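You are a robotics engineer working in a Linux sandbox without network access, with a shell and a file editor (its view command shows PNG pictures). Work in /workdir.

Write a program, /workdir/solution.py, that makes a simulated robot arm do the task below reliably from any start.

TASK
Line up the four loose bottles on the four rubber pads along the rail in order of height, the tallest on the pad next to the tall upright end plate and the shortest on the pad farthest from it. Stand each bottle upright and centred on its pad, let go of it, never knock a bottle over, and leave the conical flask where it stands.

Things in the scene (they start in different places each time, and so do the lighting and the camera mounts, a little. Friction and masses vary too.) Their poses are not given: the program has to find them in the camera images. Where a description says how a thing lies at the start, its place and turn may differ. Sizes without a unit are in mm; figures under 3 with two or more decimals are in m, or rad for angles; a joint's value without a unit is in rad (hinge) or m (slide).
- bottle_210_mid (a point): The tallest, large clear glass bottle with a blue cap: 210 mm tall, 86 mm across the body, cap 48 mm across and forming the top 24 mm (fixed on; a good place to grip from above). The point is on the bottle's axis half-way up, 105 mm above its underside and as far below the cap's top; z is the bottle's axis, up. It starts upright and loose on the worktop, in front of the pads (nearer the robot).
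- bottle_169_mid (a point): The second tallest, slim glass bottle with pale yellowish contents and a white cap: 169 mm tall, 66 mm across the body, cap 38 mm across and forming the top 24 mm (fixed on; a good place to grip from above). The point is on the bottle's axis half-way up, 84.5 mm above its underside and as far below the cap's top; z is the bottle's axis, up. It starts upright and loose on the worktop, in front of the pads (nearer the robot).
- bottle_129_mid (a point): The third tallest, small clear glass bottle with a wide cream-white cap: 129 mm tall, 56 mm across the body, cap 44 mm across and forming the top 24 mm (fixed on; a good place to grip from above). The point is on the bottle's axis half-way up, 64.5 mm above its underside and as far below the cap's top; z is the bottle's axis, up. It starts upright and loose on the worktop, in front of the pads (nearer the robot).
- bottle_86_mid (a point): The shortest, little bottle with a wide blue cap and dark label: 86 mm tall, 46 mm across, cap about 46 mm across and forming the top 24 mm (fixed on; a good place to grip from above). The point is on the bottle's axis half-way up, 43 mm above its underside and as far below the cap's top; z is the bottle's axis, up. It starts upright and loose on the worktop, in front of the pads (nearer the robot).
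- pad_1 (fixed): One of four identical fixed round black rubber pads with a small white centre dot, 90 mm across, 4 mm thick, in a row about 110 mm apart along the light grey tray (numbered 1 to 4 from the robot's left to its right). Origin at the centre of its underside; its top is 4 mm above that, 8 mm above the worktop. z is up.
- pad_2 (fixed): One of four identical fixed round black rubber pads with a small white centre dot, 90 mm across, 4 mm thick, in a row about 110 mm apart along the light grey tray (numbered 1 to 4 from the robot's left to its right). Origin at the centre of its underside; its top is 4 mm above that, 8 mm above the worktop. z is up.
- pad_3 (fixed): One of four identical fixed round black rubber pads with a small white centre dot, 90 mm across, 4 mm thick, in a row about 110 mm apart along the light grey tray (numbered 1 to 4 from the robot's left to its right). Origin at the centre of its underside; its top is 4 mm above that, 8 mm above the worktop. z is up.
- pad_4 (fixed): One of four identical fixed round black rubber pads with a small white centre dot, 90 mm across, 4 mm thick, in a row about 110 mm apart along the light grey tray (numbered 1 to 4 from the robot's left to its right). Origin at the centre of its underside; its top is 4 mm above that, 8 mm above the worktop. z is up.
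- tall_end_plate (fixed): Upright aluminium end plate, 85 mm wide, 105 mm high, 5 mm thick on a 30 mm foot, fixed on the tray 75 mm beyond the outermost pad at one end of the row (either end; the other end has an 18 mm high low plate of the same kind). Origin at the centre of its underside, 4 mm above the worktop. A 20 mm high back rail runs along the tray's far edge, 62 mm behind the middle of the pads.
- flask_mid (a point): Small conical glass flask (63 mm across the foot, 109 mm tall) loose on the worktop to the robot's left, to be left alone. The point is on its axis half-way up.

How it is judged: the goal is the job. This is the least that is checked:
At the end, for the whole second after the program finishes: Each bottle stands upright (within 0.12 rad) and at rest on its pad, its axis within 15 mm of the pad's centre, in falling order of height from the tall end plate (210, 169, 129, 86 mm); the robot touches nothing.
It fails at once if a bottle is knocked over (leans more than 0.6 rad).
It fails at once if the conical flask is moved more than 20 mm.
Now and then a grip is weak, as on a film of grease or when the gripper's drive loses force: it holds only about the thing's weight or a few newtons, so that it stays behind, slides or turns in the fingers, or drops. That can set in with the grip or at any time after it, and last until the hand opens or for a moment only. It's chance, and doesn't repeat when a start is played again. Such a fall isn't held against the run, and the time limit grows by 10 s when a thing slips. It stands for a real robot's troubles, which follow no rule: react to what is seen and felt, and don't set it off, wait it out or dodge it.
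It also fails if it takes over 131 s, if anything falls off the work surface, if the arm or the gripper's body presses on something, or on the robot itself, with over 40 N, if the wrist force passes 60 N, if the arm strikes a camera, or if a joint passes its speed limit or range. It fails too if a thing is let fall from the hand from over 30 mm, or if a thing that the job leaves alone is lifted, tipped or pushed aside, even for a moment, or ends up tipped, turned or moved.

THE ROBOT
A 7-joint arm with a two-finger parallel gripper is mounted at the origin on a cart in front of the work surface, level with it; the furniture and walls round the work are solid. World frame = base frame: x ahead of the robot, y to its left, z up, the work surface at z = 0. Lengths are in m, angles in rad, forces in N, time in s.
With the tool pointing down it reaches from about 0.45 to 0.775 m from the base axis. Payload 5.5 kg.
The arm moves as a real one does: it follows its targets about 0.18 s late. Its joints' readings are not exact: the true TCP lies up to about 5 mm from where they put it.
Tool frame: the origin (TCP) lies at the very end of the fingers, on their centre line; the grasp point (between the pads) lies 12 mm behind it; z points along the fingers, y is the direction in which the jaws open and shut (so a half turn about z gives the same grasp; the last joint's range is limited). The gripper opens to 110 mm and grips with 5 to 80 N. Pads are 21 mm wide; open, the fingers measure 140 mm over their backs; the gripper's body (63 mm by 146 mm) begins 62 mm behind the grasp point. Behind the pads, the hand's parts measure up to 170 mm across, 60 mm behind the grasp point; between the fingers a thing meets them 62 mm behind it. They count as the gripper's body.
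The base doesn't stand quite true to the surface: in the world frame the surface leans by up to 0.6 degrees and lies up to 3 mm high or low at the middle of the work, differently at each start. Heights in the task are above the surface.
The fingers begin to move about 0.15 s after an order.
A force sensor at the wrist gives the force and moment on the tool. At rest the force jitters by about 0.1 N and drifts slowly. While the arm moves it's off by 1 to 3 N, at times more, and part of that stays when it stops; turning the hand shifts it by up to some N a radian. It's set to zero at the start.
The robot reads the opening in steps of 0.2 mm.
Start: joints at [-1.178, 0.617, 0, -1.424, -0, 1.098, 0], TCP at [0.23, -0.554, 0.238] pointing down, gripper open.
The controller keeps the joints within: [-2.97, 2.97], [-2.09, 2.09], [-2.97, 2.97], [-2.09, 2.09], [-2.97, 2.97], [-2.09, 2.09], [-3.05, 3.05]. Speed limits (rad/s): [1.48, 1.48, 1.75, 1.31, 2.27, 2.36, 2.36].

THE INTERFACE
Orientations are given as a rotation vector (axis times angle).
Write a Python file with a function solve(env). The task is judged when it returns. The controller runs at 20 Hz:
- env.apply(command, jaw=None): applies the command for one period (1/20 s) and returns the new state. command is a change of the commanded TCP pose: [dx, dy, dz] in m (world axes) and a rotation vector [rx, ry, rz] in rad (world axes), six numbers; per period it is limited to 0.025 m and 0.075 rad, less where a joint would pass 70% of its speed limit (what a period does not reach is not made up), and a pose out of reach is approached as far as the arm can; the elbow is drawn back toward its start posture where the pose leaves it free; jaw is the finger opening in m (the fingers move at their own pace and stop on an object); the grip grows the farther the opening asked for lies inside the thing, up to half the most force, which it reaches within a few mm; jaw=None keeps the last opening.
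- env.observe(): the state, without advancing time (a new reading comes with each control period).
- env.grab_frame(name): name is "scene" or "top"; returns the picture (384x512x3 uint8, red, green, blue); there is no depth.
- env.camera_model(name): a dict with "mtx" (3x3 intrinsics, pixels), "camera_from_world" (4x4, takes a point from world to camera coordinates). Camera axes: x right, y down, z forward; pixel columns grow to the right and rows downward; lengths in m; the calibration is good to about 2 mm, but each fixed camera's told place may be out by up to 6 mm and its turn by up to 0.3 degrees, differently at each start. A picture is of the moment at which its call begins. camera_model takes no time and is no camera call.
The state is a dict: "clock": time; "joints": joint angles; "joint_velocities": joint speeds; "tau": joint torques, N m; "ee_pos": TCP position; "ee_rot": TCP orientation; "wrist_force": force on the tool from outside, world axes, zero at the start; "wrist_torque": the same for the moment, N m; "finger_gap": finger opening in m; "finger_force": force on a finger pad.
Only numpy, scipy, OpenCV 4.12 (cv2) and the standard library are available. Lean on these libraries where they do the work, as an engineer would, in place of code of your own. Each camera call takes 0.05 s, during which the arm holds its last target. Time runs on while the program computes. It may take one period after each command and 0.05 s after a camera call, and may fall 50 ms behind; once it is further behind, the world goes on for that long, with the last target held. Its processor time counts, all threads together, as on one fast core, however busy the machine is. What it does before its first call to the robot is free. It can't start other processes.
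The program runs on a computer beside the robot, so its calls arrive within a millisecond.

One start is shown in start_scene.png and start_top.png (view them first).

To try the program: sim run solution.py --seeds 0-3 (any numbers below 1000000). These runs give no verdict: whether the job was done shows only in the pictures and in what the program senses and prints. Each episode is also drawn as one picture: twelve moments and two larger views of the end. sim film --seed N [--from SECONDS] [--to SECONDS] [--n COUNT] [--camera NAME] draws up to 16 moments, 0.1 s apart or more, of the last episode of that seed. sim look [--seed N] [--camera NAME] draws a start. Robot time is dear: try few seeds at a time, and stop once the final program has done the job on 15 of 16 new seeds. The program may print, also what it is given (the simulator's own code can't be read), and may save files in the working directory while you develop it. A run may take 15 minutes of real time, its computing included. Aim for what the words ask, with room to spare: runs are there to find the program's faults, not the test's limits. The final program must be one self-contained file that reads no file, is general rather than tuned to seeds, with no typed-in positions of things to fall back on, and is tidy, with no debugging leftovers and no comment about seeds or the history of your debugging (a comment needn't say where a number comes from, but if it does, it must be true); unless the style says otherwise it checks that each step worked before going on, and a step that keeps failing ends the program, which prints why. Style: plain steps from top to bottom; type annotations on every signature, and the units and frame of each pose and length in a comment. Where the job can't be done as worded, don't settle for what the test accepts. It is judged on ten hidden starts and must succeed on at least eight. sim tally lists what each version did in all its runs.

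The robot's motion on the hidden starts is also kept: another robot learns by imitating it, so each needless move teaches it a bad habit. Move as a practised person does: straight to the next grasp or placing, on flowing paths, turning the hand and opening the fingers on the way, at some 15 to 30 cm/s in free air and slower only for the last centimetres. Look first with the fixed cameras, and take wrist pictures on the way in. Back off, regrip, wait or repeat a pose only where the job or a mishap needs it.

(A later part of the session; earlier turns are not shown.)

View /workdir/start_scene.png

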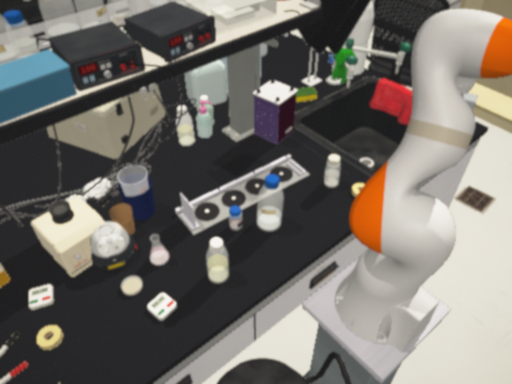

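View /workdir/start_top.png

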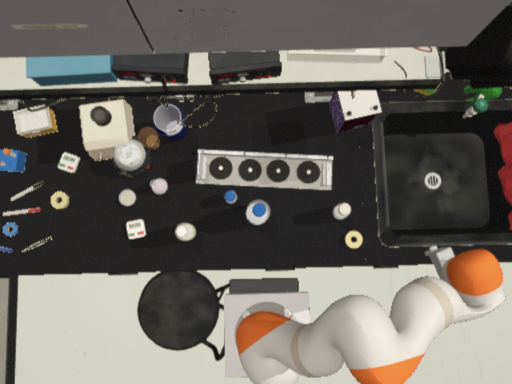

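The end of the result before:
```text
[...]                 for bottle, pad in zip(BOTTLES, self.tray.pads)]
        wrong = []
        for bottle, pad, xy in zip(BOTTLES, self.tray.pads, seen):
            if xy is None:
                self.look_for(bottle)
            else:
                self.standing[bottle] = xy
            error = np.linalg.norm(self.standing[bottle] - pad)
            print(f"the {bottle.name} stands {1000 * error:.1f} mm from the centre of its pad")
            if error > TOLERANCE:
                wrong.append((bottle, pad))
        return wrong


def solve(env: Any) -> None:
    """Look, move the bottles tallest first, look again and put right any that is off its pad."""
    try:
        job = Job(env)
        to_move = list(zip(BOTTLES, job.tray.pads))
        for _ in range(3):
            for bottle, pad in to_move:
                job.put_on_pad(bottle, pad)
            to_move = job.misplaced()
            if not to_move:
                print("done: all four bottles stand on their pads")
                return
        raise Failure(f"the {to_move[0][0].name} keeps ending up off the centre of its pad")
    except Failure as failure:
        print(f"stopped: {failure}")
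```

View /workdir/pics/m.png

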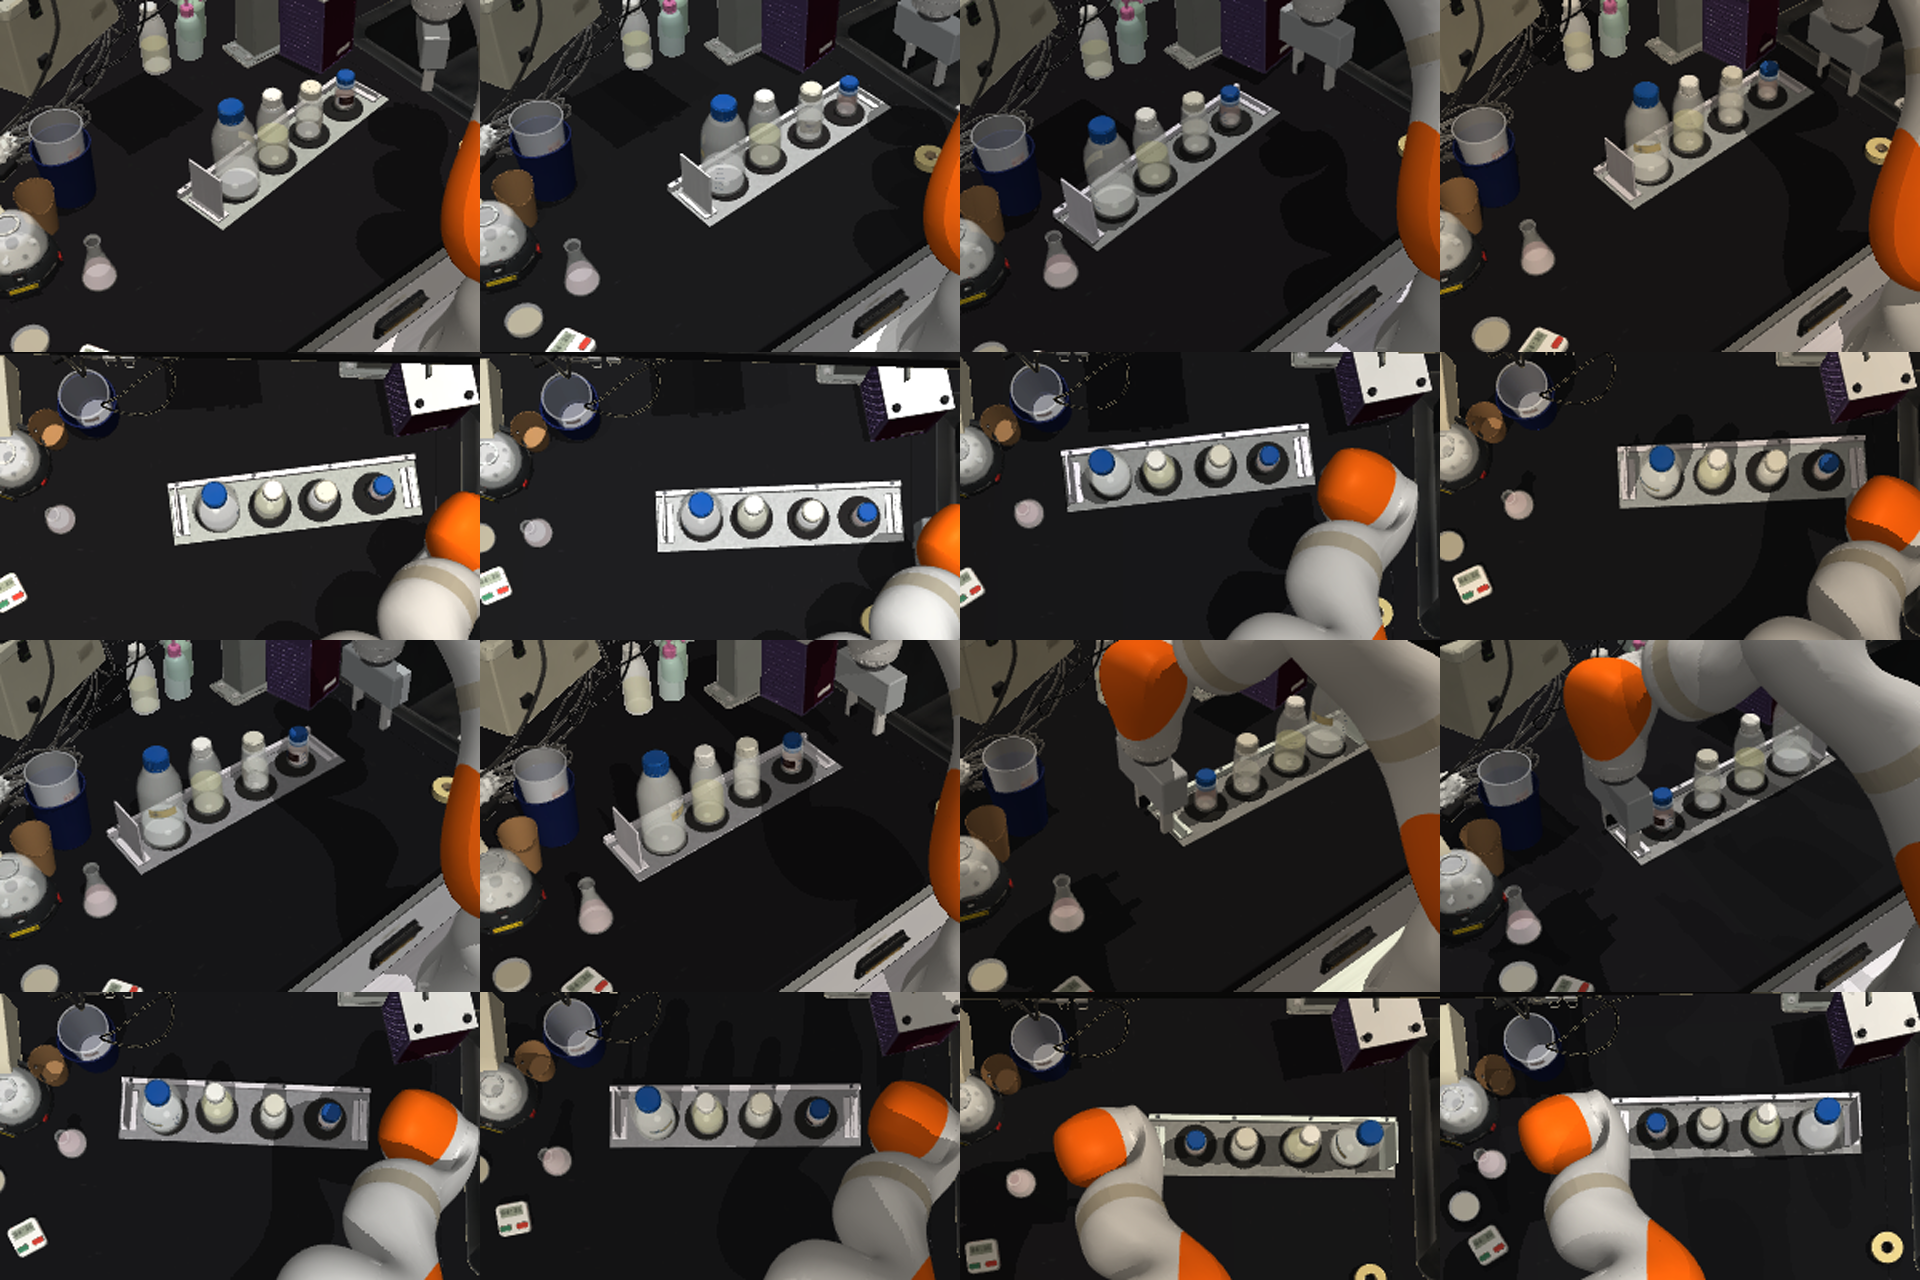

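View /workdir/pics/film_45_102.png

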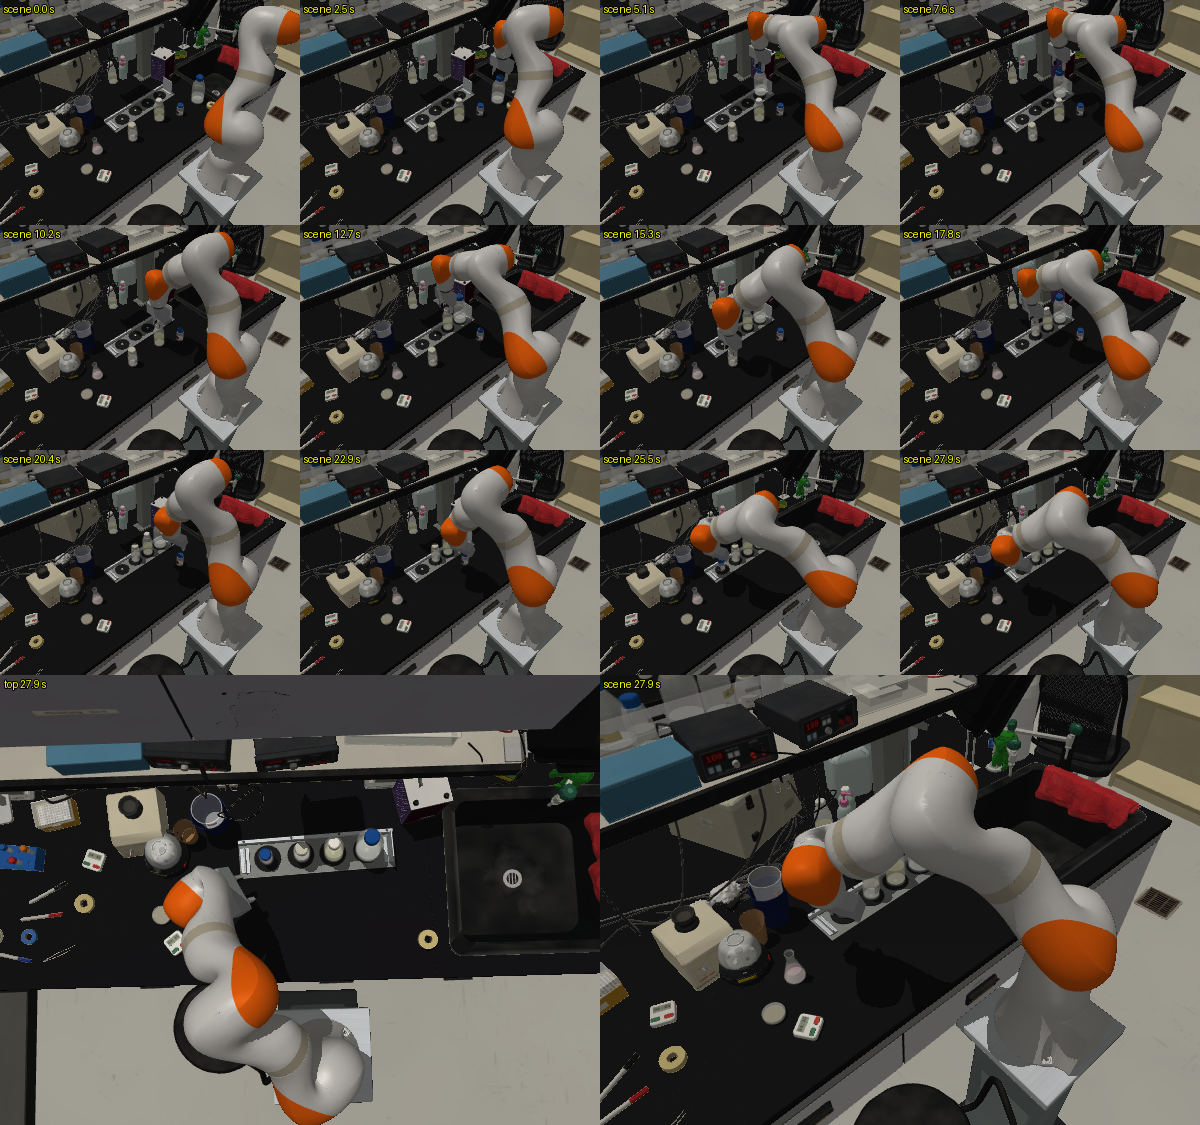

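```bash
cd /workdir && md5sum solution.py && sim run solution.py --seeds 208-215 2>&1 | tail -150; ls -t pics | head -12
```

```text
c9334a32f200c2f40201470e2287c7db  solution.py
seed 208: ran (26.92 s, 0.07 s of it while the program computed)
  peaks (forces smoothed over 0.04 s; joint_speed as a share of its limit): {'wrist_N': 25.83, 'joint_speed': 0.61}
  printed:
    the 210 mm bottle stands 3.0 mm from the centre of its pad
    the 169 mm bottle stands 0.5 mm from the centre of its pad
    the 129 mm bottle stands 3.5 mm from the centre of its pad
    the 86 mm bottle stands 2.1 mm from the centre of its pad
    done: all four bottles stand on their pads
seed 209: ran (29.94 s, 0.09 s of it while the program computed)
  peaks (forces smoothed over 0.04 s; joint_speed as a share of its limit): {'wrist_N': 22.74, 'joint_speed': 0.59}
  printed:
    the grip on the 210 mm bottle gave way
    the 210 mm bottle stands 5.1 mm from the centre of its pad
    the 169 mm bottle stands 3.0 mm from the centre of its pad
    the 129 mm bottle stands 2.9 mm from the centre of its pad
    the 86 mm bottle stands 1.1 mm from the centre of its pad
    done: all four bottles stand on their pads
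seed 210: ran (28.36 s, 0.06 s of it while the program computed)
  peaks (forces smoothed over 0.04 s; joint_speed as a share of its limit): {'wrist_N': 21.59, 'joint_speed': 0.59}
  printed:
    the 210 mm bottle stands 2.1 mm from the centre of its pad
    the 169 mm bottle stands 5.5 mm from the centre of its pad
    the 129 mm bottle stands 2.8 mm from the centre of its pad
    the 86 mm bottle stands 0.7 mm from the centre of its pad
    done: all four bottles stand on their pads
seed 211: ran (31.22 s, 0.07 s of it while the program computed)
  peaks (forces smoothed over 0.04 s; joint_speed as a share of its limit): {'wrist_N': 27.21, 'joint_speed': 0.58}
  printed:
    the 210 mm bottle stands 2.2 mm from the centre of its pad
    the 169 mm bottle stands 4.9 mm from the centre of its pad
    the 129 mm bottle stands 2.5 mm from the centre of its pad
    the 86 mm bottle stands 2.8 mm from the centre of its pad
    done: all four bottles stand on their pads
seed 212: ran (1.4 s)
  peaks (forces smoothed over 0.04 s; joint_speed as a share of its limit): {'wrist_N': 0.03, 'joint_speed': 0.0}
  printed:
    stopped: it is not clear at which end the tall plate stands
seed 213: ran (27.77 s, 0.07 s of it while the program computed)
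  peaks (forces smoothed over 0.04 s; joint_speed as a share of its limit): {'wrist_N': 22.89, 'joint_speed': 0.6}
  printed:
    the 210 mm bottle stands 5.1 mm from the centre of its pad
    the 169 mm bottle stands 0.5 mm from the centre of its pad
    the 129 mm bottle stands 1.0 mm from the centre of its pad
    the 86 mm bottle stands 1.0 mm from the centre of its pad
    done: all four bottles stand on their pads
seed 214: ran (25.86 s, 0.11 s of it while the program computed)
  peaks (forces smoothed over 0.04 s; joint_speed as a share of its limit): {'wrist_N': 31.92, 'joint_speed': 0.6}
  printed:
    the 210 mm bottle stands 3.2 mm from the centre of its pad
    the 169 mm bottle stands 1.8 mm from the centre of its pad
    the 129 mm bottle stands 1.4 mm from the centre of its pad
    the 86 mm bottle stands 4.6 mm from the centre of its pad
    done: all four bottles stand on their pads
seed 215: ran (28.65 s, 0.1 s of it while the program computed)
  peaks (forces smoothed over 0.04 s; joint_speed as a share of its limit): {'wrist_N': 28.58, 'joint_speed': 0.61}
  printed:
    the 210 mm bottle stands 1.6 mm from the centre of its pad
    the 169 mm bottle stands 0.5 mm from the centre of its pad
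    the 129 mm bottle stands 4.6 mm from the centre of its pad
    the 86 mm bottle stands 2.1 mm from the centre of its pad
    done: all four bottles stand on their pads
seed 208 drawn, picture: /workdir/pics/film_61_208.png
seed 209 drawn, picture: /workdir/pics/film_61_209.png
seed 210 drawn, picture: /workdir/pics/film_61_210.png
seed 211 drawn, picture: /workdir/pics/film_61_211.png
seed 213 drawn, picture: /workdir/pics/film_61_213.png
seed 214 drawn, picture: /workdir/pics/film_61_214.png
seed 215 drawn, picture: /workdir/pics/film_61_215.png
8 run
film_61_215.png
film_61_214.png
film_61_213.png
film_61_211.png
film_61_210.png
film_61_209.png
film_61_208.png
m.png
film_53_207.png
film_53_206.png
film_53_205.png
film_53_204.png
```

```bash
cd /workdir && python3 -c "
import cv2,numpy as np
r=[]
for s in (208,209,210,211,213,214,215):
    im=cv2.imread(f'pics/film_61_{s}.png')
    a=im[675:,600:][120:340,130:430]; b=im[675:,:600][110:290,150:450]
    r.append(np.vstack([a,b]))
r.append(np.zeros_like(r[0]))
cv2.imwrite('pics/m.png',np.vstack([np.hstack(r[:4]),np.hstack(r[4:])]))
"; sim look --seed 212; grep -n "not clear" -B48 -A8 solution.py; ls
```

View /workdir/pics/m.png

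```text
picture: /workdir/pics/look_3.png
145-
146-
147-def grid_values(values: Array, xy: Array) -> Array:
148-    """Values on GRID, smoothly interpolated at world [x, y] (m)."""
149-    return ndimage.map_coordinates(values, np.moveaxis((xy - GRID[0, 0]) / CELL, -1, 0), order=3)
150-
151-
152-def find_pads(top: View, scene: View) -> Array:
153-    """The pad centres (4 x 2, world, m). Also brings the two cameras into agreement on them."""
154-    likeness = pad_likeness(top)
155-    peaks = np.argwhere((likeness == ndimage.maximum_filter(likeness, 25)) & (likeness > 0.55))
156-    peaks = peaks[np.argsort(-likeness[tuple(peaks.T)])[:4]]
157-    if len(peaks) < 4:
158-        raise Failure(f"only {len(peaks)} of the four pads can be seen")
159-    around = GRID[tuple(peaks.T)][:, None] + patch(CELL, 0.0003)
160-    pads = around[range(4), grid_values(likeness, around).argmax(1)]
161-    pads = pads[np.argsort(pads[:, 1])]
162-    if np.abs(np.linalg.norm(np.diff(pads, axis=0), axis=1) - PAD_PITCH).max() > 0.03:
163-        raise Failure("the pads seen do not form a row")
164-
165-    # The cameras' calibration errors are independent and alike in size, so each gets half the blame.
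166-    shifts = patch(0.03, 0.0005)
167-    agreement = np.maximum(grid_values(pad_likeness(scene), pads[:, None] + shifts), 0) ** 3
168-    shift = shifts[agreement.sum(0).argmax()]
169-    top.shift[:2], scene.shift[:2] = -shift / 2, shift / 2
170-    return pads + shift / 2
171-
172-
173-def plate_likeness(scene: View, tray: Tray) -> float:
174-    """How well an even, sharp-edged face shows where this tray has its tall plate."""
175-    across, up = np.meshgrid(np.linspace(-1, 1, 15) * (PLATE_WIDTH / 2 - 0.008),
176-                             np.linspace(0.045, TALL_PLATE_TOP - 0.010, 12))
177-    face = at_height(tray.plate(0) + across[..., None] * tray.back, up)
178-    sideways = np.append(0.016 * tray.back, 0)
179-    inside = scene.read(scene.grey, face)
180-    steps = np.concatenate([inside[-1] - scene.read(scene.grey, face + [0, 0, 0.022])[-1],
181-                            inside[:, -1] - scene.read(scene.grey, face + sideways)[:, -1],
182-                            inside[:, 0] - scene.read(scene.grey, face - sideways)[:, 0]])
183-    evenness = np.mean(abs(inside - np.median(inside)) < 12)
184-    return float(np.tanh(abs(steps) / 25).mean() * evenness)
185-
186-
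187-def find_tray(top: View, scene: View) -> Tray:
188-    """The pads, ordered from the end at which the tall plate stands."""
189-    pads = find_pads(top, scene)
190-    right, left = Tray(pads), Tray(pads[::-1])
191-    lead = plate_likeness(scene, right) - plate_likeness(scene, left)
192-    if abs(lead) < 0.05:
193:        raise Failure("it is not clear at which end the tall plate stands")
194-    return right if lead > 0 else left
195-
196-
197-def edge_score(view: View, channel: Array, feet: Array, radius: float, low: float, high: float,
198-               contrast: float = 60.0) -> Array:
199-    """How much brighter (up to 1) the channel is just inside the outline of an upright cylinder than just outside.
200-
201-    feet: n x 3 world points; the cylinder reaches from low to high (m) above each of them.
cap.py
common.py
data
dbg.py
dev.py
dev_drop.py
dev_early.py
dev_slow.py
ex.pkl
ex.py
ex.txt
fin.py
lead.py
lg.py
logs
mc.py
mkdev.py
mock.py
part1.py
part2_draft.py
pics
solution.py
start_scene.png
start_top.png
t1.py
t2.py
t3.py
t4.py
t5.py
```

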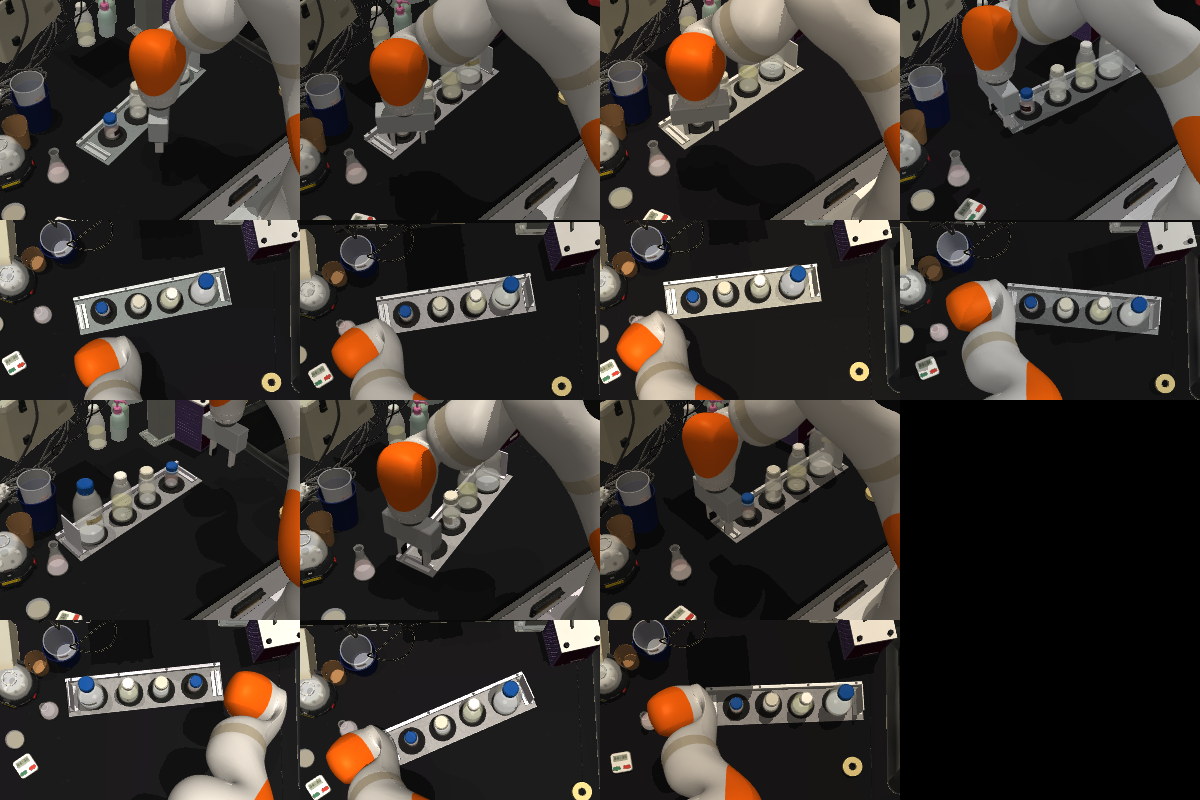

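View /workdir/pics/look_3.png

```bash
cd /workdir && cat cap.py lead.py common.py; ls data | wc -l; ls data | head -80; sed -n 1,146p solution.py
```

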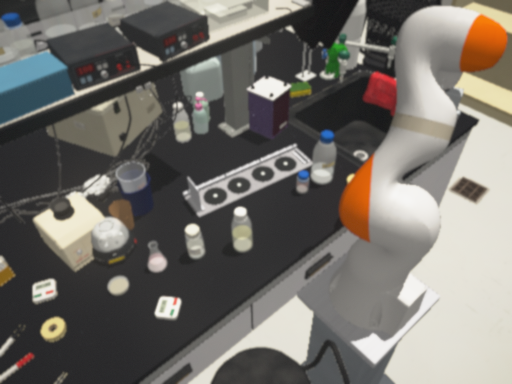

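```text
import numpy as np, pickle, time, os
def solve(env):
    d={}
    for n in ("scene","top"):
        d[n]=[env.grab_frame(n) for _ in range(3)]
        d[n+"_m"]=env.camera_model(n)
    d["state"]=env.observe()
    k=len(os.listdir("data"))
    pickle.dump(d,open(f"data/c{time.time_ns()}.pkl","wb"))
    np.set_printoptions(precision=4,suppress=True)
    print(d["state"]); print(d["scene_m"]); print(d["top_m"])
from common import *
def avg(k,box,z,s):
    ref=D[0][k+'_m'];T=np.linalg.inv(ref['camera_from_world'])
    U,V=np.meshgrid(np.arange(box[2],box[3],1/s),np.arange(box[0],box[1],1/s))
    r=np.stack([U,V,0*U+1],-1)@np.linalg.inv(ref['mtx']).T@T[:3,:3].T
    ax=2 if k=='top' else 0
    P=T[:3,3]+r*((z-T[ax,3])/r[...,ax])[...,None]
    out=[]
    for d in D:
        u=proj(d[k+'_m'],P).astype(np.float32);im=cv2.remap(np.mean(d[k],0).astype(np.float32),u,None,cv2.INTER_CUBIC)
        if out:
            W=np.eye(2,3,dtype=np.float32);_,W=cv2.findTransformECC(out[0].mean(2),im.mean(2),W,cv2.MOTION_TRANSLATION);im=cv2.warpAffine(im,W,im.shape[1::-1],flags=cv2.INTER_LINEAR|cv2.WARP_INVERSE_MAP,borderMode=cv2.BORDER_REPLICATE)
        out.append(im)
    m=np.mean(out,0);return (np.clip((m-15)/130,0,1)**.7*255).astype(np.uint8)
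a=avg('scene',(50,190,130,240),0.75,8);b=avg('top',(55,135,140,250),0.35,8)
b=np.pad(b,((0,a.shape[0]-b.shape[0]),(0,0),(0,0)));save('m',np.hstack([a,b]));print(a.shape)
ref=D[0]['top_m'];T=np.linalg.inv(ref['camera_from_world'])
a=cv2.resize(a[100:800,200:700],None,fx=2,fy=2)
for i,(u,v) in enumerate([(1195,465),(1260,500),(1350,515),(1440,480),(1500,400),(1505,330),(1470,275),(1330,365),(1105,342)]):
    r=T[:3,:3]@np.linalg.solve(ref['mtx'],[(u-880)/8+140,v/8+55,1]);Z=np.arange(.2,.51,.05)
    P=T[:3,3]+r*((Z-T[2,3])/r[2])[:,None];q=((proj(D[0]['scene_m'],P)-[130,50])*8-[200,100])*2
    print(i,P[[2,3,4,5]].round(3).tolist())
    c=[(255,0,0),(0,255,0),(0,0,255),(255,255,0),(255,0,255),(0,255,255),(255,128,0),(0,128,0),(128,0,0)][i]
    cv2.polylines(a,[q.astype(np.int32)],False,c,1)
    for p,z in zip(q.astype(int),Z): cv2.circle(a,tuple(p.tolist()),3,c,-1);cv2.putText(a,'%d:%d'%(i,round(z*100)),tuple((p+4).tolist()),0,.5,c)
save('m',a)
import pickle,glob,numpy as np,cv2
D=[pickle.load(open(f,'rb')) for f in sorted(glob.glob('/workdir/data/c*.pkl'))]
def save(n,im): cv2.imwrite('/workdir/pics/'+n+'.png',im[...,::-1] if im.ndim==3 else im)
def proj(m,P):
    P=np.asarray(P,float);T=m['camera_from_world'];c=P@T[:3,:3].T+T[:3,3];u=c@m['mtx'].T;return u[...,:2]/u[...,2:]
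def rect(im,m,z,x=(0.25,0.85),y=(-0.5,0.5),r=0.002):
    X,Y=np.meshgrid(np.arange(x[1],x[0],-r),np.arange(y[1],y[0],-r),indexing='ij')
    u=proj(m,np.stack([X,Y,0*X+z],-1)).astype(np.float32)
    return cv2.remap(im,u[...,0],u[...,1],cv2.INTER_CUBIC)
17
c1799214316758312677.pkl
c1799214318742587898.pkl
c1799214338098458408.pkl
c1799214340497842176.pkl
c1799214340834765846.pkl
c1799214343238264264.pkl
c1799214349103062438.pkl
c1799214353789815983.pkl
c1799214360111870460.pkl
c1799214360818590779.pkl
c1799214362893608632.pkl
c1799214369939857959.pkl
c1799214371253032476.pkl
c1799214371959783976.pkl
c1799214373191654617.pkl
c1799214383640785614.pkl
c1799216790469600431.pkl
"""Line up four bottles on the pads of the tray, the tallest next to the tall end plate.

Units are m, rad, N and s. Positions are in the world (base) frame: x ahead, y left, z up,
worktop at z = 0. A hand pose is [x, y, z, turn, lean]: the grasp point between the finger pads;
the level direction in which the jaws open, counted about z from the world x axis; and the hand's
tilt from straight down about that direction, positive when the wrist moves to the left of it.
"""
from __future__ import annotations

from dataclasses import dataclass
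from itertools import chain, repeat
from typing import Any

import cv2
import numpy as np
from scipy import ndimage
from scipy.interpolate import CubicSpline
from scipy.spatial.transform import Rotation

Array = np.ndarray
cv2.setNumThreads(1)


class Failure(Exception):
    """The job cannot go on; the message says why."""


# ---------------------------------------------------------------- the things

@dataclass(frozen=True)
class Bottle:
    """A bottle's shape. Lengths in m, heights above its underside."""
    name: str
    height: float
    radius: float
    shoulder: float  # height at which the body starts to narrow
    cap_radius: float
    blue_cap: bool = False
    grip_depth: float = 0.008  # from the cap's top down to the grasp point


BOTTLES = (  # tallest first
    Bottle("210 mm bottle", 0.210, 0.043, 0.140, 0.024, blue_cap=True),
    Bottle("169 mm bottle", 0.169, 0.033, 0.110, 0.019),
    Bottle("129 mm bottle", 0.129, 0.028, 0.085, 0.022),
    Bottle("86 mm bottle", 0.086, 0.023, 0.055, 0.020, blue_cap=True, grip_depth=0.005),  # flares just below the cap
)
CAP_HEIGHT = 0.024  # m
PAD_RADIUS, PAD_PITCH = 0.045, 0.110  # m
PAD_TOP = 0.008  # m above the worktop
PLATE_BEYOND, PLATE_WIDTH = 0.075, 0.085  # m beyond the outer pad; m across the row
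TALL_PLATE_TOP, LOW_PLATE_TOP = 0.109, 0.022  # m above the worktop
FLASK_TOP, CLUTTER_TOP = 0.109, 0.025  # m above the worktop; clutter: the small flat things lying about

# The part of the worktop that is searched, as a grid of world [x, y] in m.
CELL = 0.003
GRID = np.stack(np.meshgrid(np.arange(0.24, 0.78, CELL), np.arange(-0.48, 0.54, CELL), indexing="ij"), -1)


@dataclass
class Tray:
    """The row of pads. World [x, y] in m."""
    pads: Array  # 4 x 2, the pad next to the tall plate first

    @property
    def along(self) -> Array:
        """Unit vector from the tall plate toward the low one."""
        span = self.pads[-1] - self.pads[0]
        return span / np.linalg.norm(span)

    @property
    def back(self) -> Array:
        """Unit vector across the row, away from the robot."""
        across = np.array([-self.along[1], self.along[0]])
        return across * np.sign(across[0])

    def plate(self, end: int) -> Array:
        """Centre of the tall (end = 0) or the low (end = -1) plate."""
        middle = self.pads.mean(0)
        reach = (self.pads[end] - middle) @ self.along
        return middle + (reach + np.sign(reach) * PLATE_BEYOND) * self.along

    def covers(self, xy: Array, border: float = 0.0) -> Array:
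        """Whether the points lie over the tray, widened by border (m)."""
        offset = xy - (self.plate(0) + self.plate(-1)) / 2
        half_length = np.linalg.norm(self.plate(0) - self.plate(-1)) / 2 + 0.015
        return (abs(offset @ self.along) < half_length + border) & (abs(offset @ self.back) < 0.068 + border)

    def behind(self, xy: Array) -> Array:
        """How far (m) the points lie behind the row of pads."""
        return (xy - self.pads.mean(0)) @ self.back

    def ground(self, xy: Array) -> Array:
        """Height (m) at which a bottle standing at xy has its underside."""
        return np.where(self.covers(xy), PAD_TOP, 0.0)


# ---------------------------------------------------------------- seeing

MIN_SCORE, MIN_SCORE_NEARBY = 0.60, 0.52  # least outline score to find a bottle anywhere, and near its last place


def at_height(xy: Array, z: Array | float) -> Array:
    """World points from [x, y] and z (m)."""
    return np.concatenate([xy, np.broadcast_to(z, xy.shape[:-1])[..., None]], -1)


class View:
    """A fixed camera and its latest picture, read at world points."""

    def __init__(self, env: Any, name: str) -> None:
        model = env.camera_model(name)
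        self.env, self.name = env, name
        self.projection = np.asarray(model["mtx"]) @ np.asarray(model["camera_from_world"])[:3]
        self.centre = np.linalg.inv(model["camera_from_world"])[:3, 3]  # world, m
        self.shift = np.zeros(3)  # world, m: how far off this camera sees things
        self.look()

    def look(self) -> None:
        """Take a new picture and keep its brightness and its blueness."""
        red, green, blue = cv2.split(self.env.grab_frame(self.name).astype(np.float32))
        self.grey = (red + green + blue) / 3
        self.blue = 250 * np.maximum(blue - red, 0) / (blue + red + 40)

    def read(self, channel: Array, points: Array) -> Array:
        """Values of a picture channel at world points (rows x columns x 3, m)."""
        pixels = (points + self.shift) @ self.projection[:, :3].T + self.projection[:, 3]
        pixels = (pixels[..., :2] / pixels[..., 2:]).astype(np.float32)
        return cv2.remap(channel, pixels, None, cv2.INTER_LINEAR, borderMode=cv2.BORDER_REPLICATE)


def patch(half: float, step: float) -> Array:
    """A square grid of [x, y] offsets (m) round zero, as a list."""
    ticks = np.arange(-half, half + step / 2, step)
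    return np.stack(np.meshgrid(ticks, ticks, indexing="ij"), -1).reshape(-1, 2)


def pad_likeness(view: View) -> Array:
    """For each GRID cell, the correlation with a dark disc on a light tray with a light dot."""
    half = 17
    distance = CELL * np.hypot(*np.mgrid[-half:half + 1, -half:half + 1])
    light = np.clip((distance - PAD_RADIUS) / CELL + 0.5, 0, 1) + np.clip((0.007 - distance) / CELL + 0.5, 0, 1)
    plan = view.read(view.grey, at_height(GRID, PAD_TOP))
    return np.pad(cv2.matchTemplate(plan, light.astype(np.float32), cv2.TM_CCOEFF_NORMED), half)
```

```bash
cd /workdir && python3 -c "
import cv2
im=cv2.imread('pics/look_3.png');print(im.shape)
cv2.imwrite('pics/m.png',cv2.resize(im[125:240,160:340],None,fx=6,fy=6,interpolation=cv2.INTER_CUBIC))"; sim tally; md5sum solution.py; grep -n -i "seed\|DBG\|open(" solution.py
```

View /workdir/pics/m.png

```text
(384, 512, 3)
version 1, cap.py: 17 runs, on seeds 0-15,102; peak wrist force 0 N, highest fall 0 mm, largest shift of a thing to be left alone 0 mm
version 2, ex.py: 1 runs, on seeds 0; peak wrist force 46 N, highest fall 0 mm, largest shift of a thing to be left alone 0 mm
version 3, dev.py: 3 runs, on seeds 0-2; peak wrist force 55 N, highest fall 0 mm, largest shift of a thing to be left alone 0 mm
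version 4, dev.py: 3 runs, on seeds 0-2; peak wrist force 26 N, highest fall 0 mm, largest shift of a thing to be left alone 0 mm
version 5, dev_early.py: 1 runs, on seeds 3; peak wrist force 61 N, highest fall 0 mm, largest shift of a thing to be left alone 0 mm
version 6, dev_early.py: 2 runs, on seeds 0,3; peak wrist force 55 N, highest fall 0 mm, largest shift of a thing to be left alone 0 mm
version 7, dev.py: 6 runs, on seeds 2-7; peak wrist force 36 N, highest fall 0 mm, largest shift of a thing to be left alone 0 mm
version 8, dev_slow.py: 1 runs, on seeds 0; peak wrist force 25 N, highest fall 0 mm, largest shift of a thing to be left alone 0 mm
version 9, dev_drop.py: 2 runs, on seeds 0-1; peak wrist force 18 N, highest fall 31 mm, largest shift of a thing to be left alone 0 mm
version 10, solution.py: 8 runs, on seeds 100-107; peak wrist force 32 N, highest fall 0 mm, largest shift of a thing to be left alone 0 mm
version 11, solution.py as it stands: 17 runs, on seeds 102,200-215; peak wrist force 32 N, highest fall 0 mm, largest shift of a thing to be left alone 0 mm
c9334a32f200c2f40201470e2287c7db  solution.py
```

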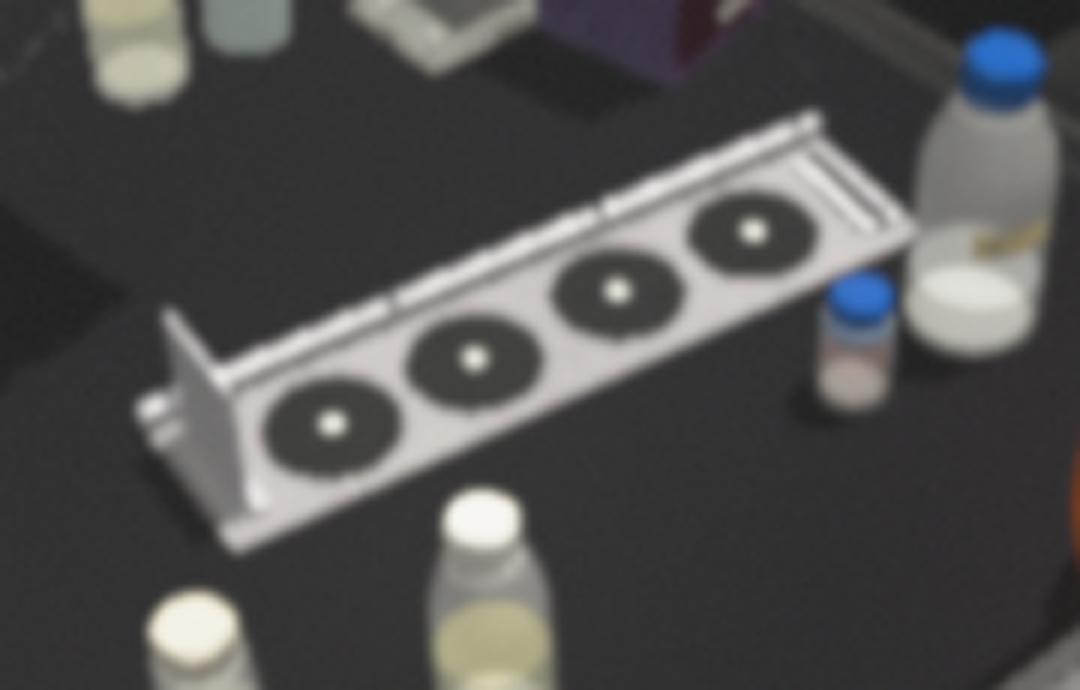

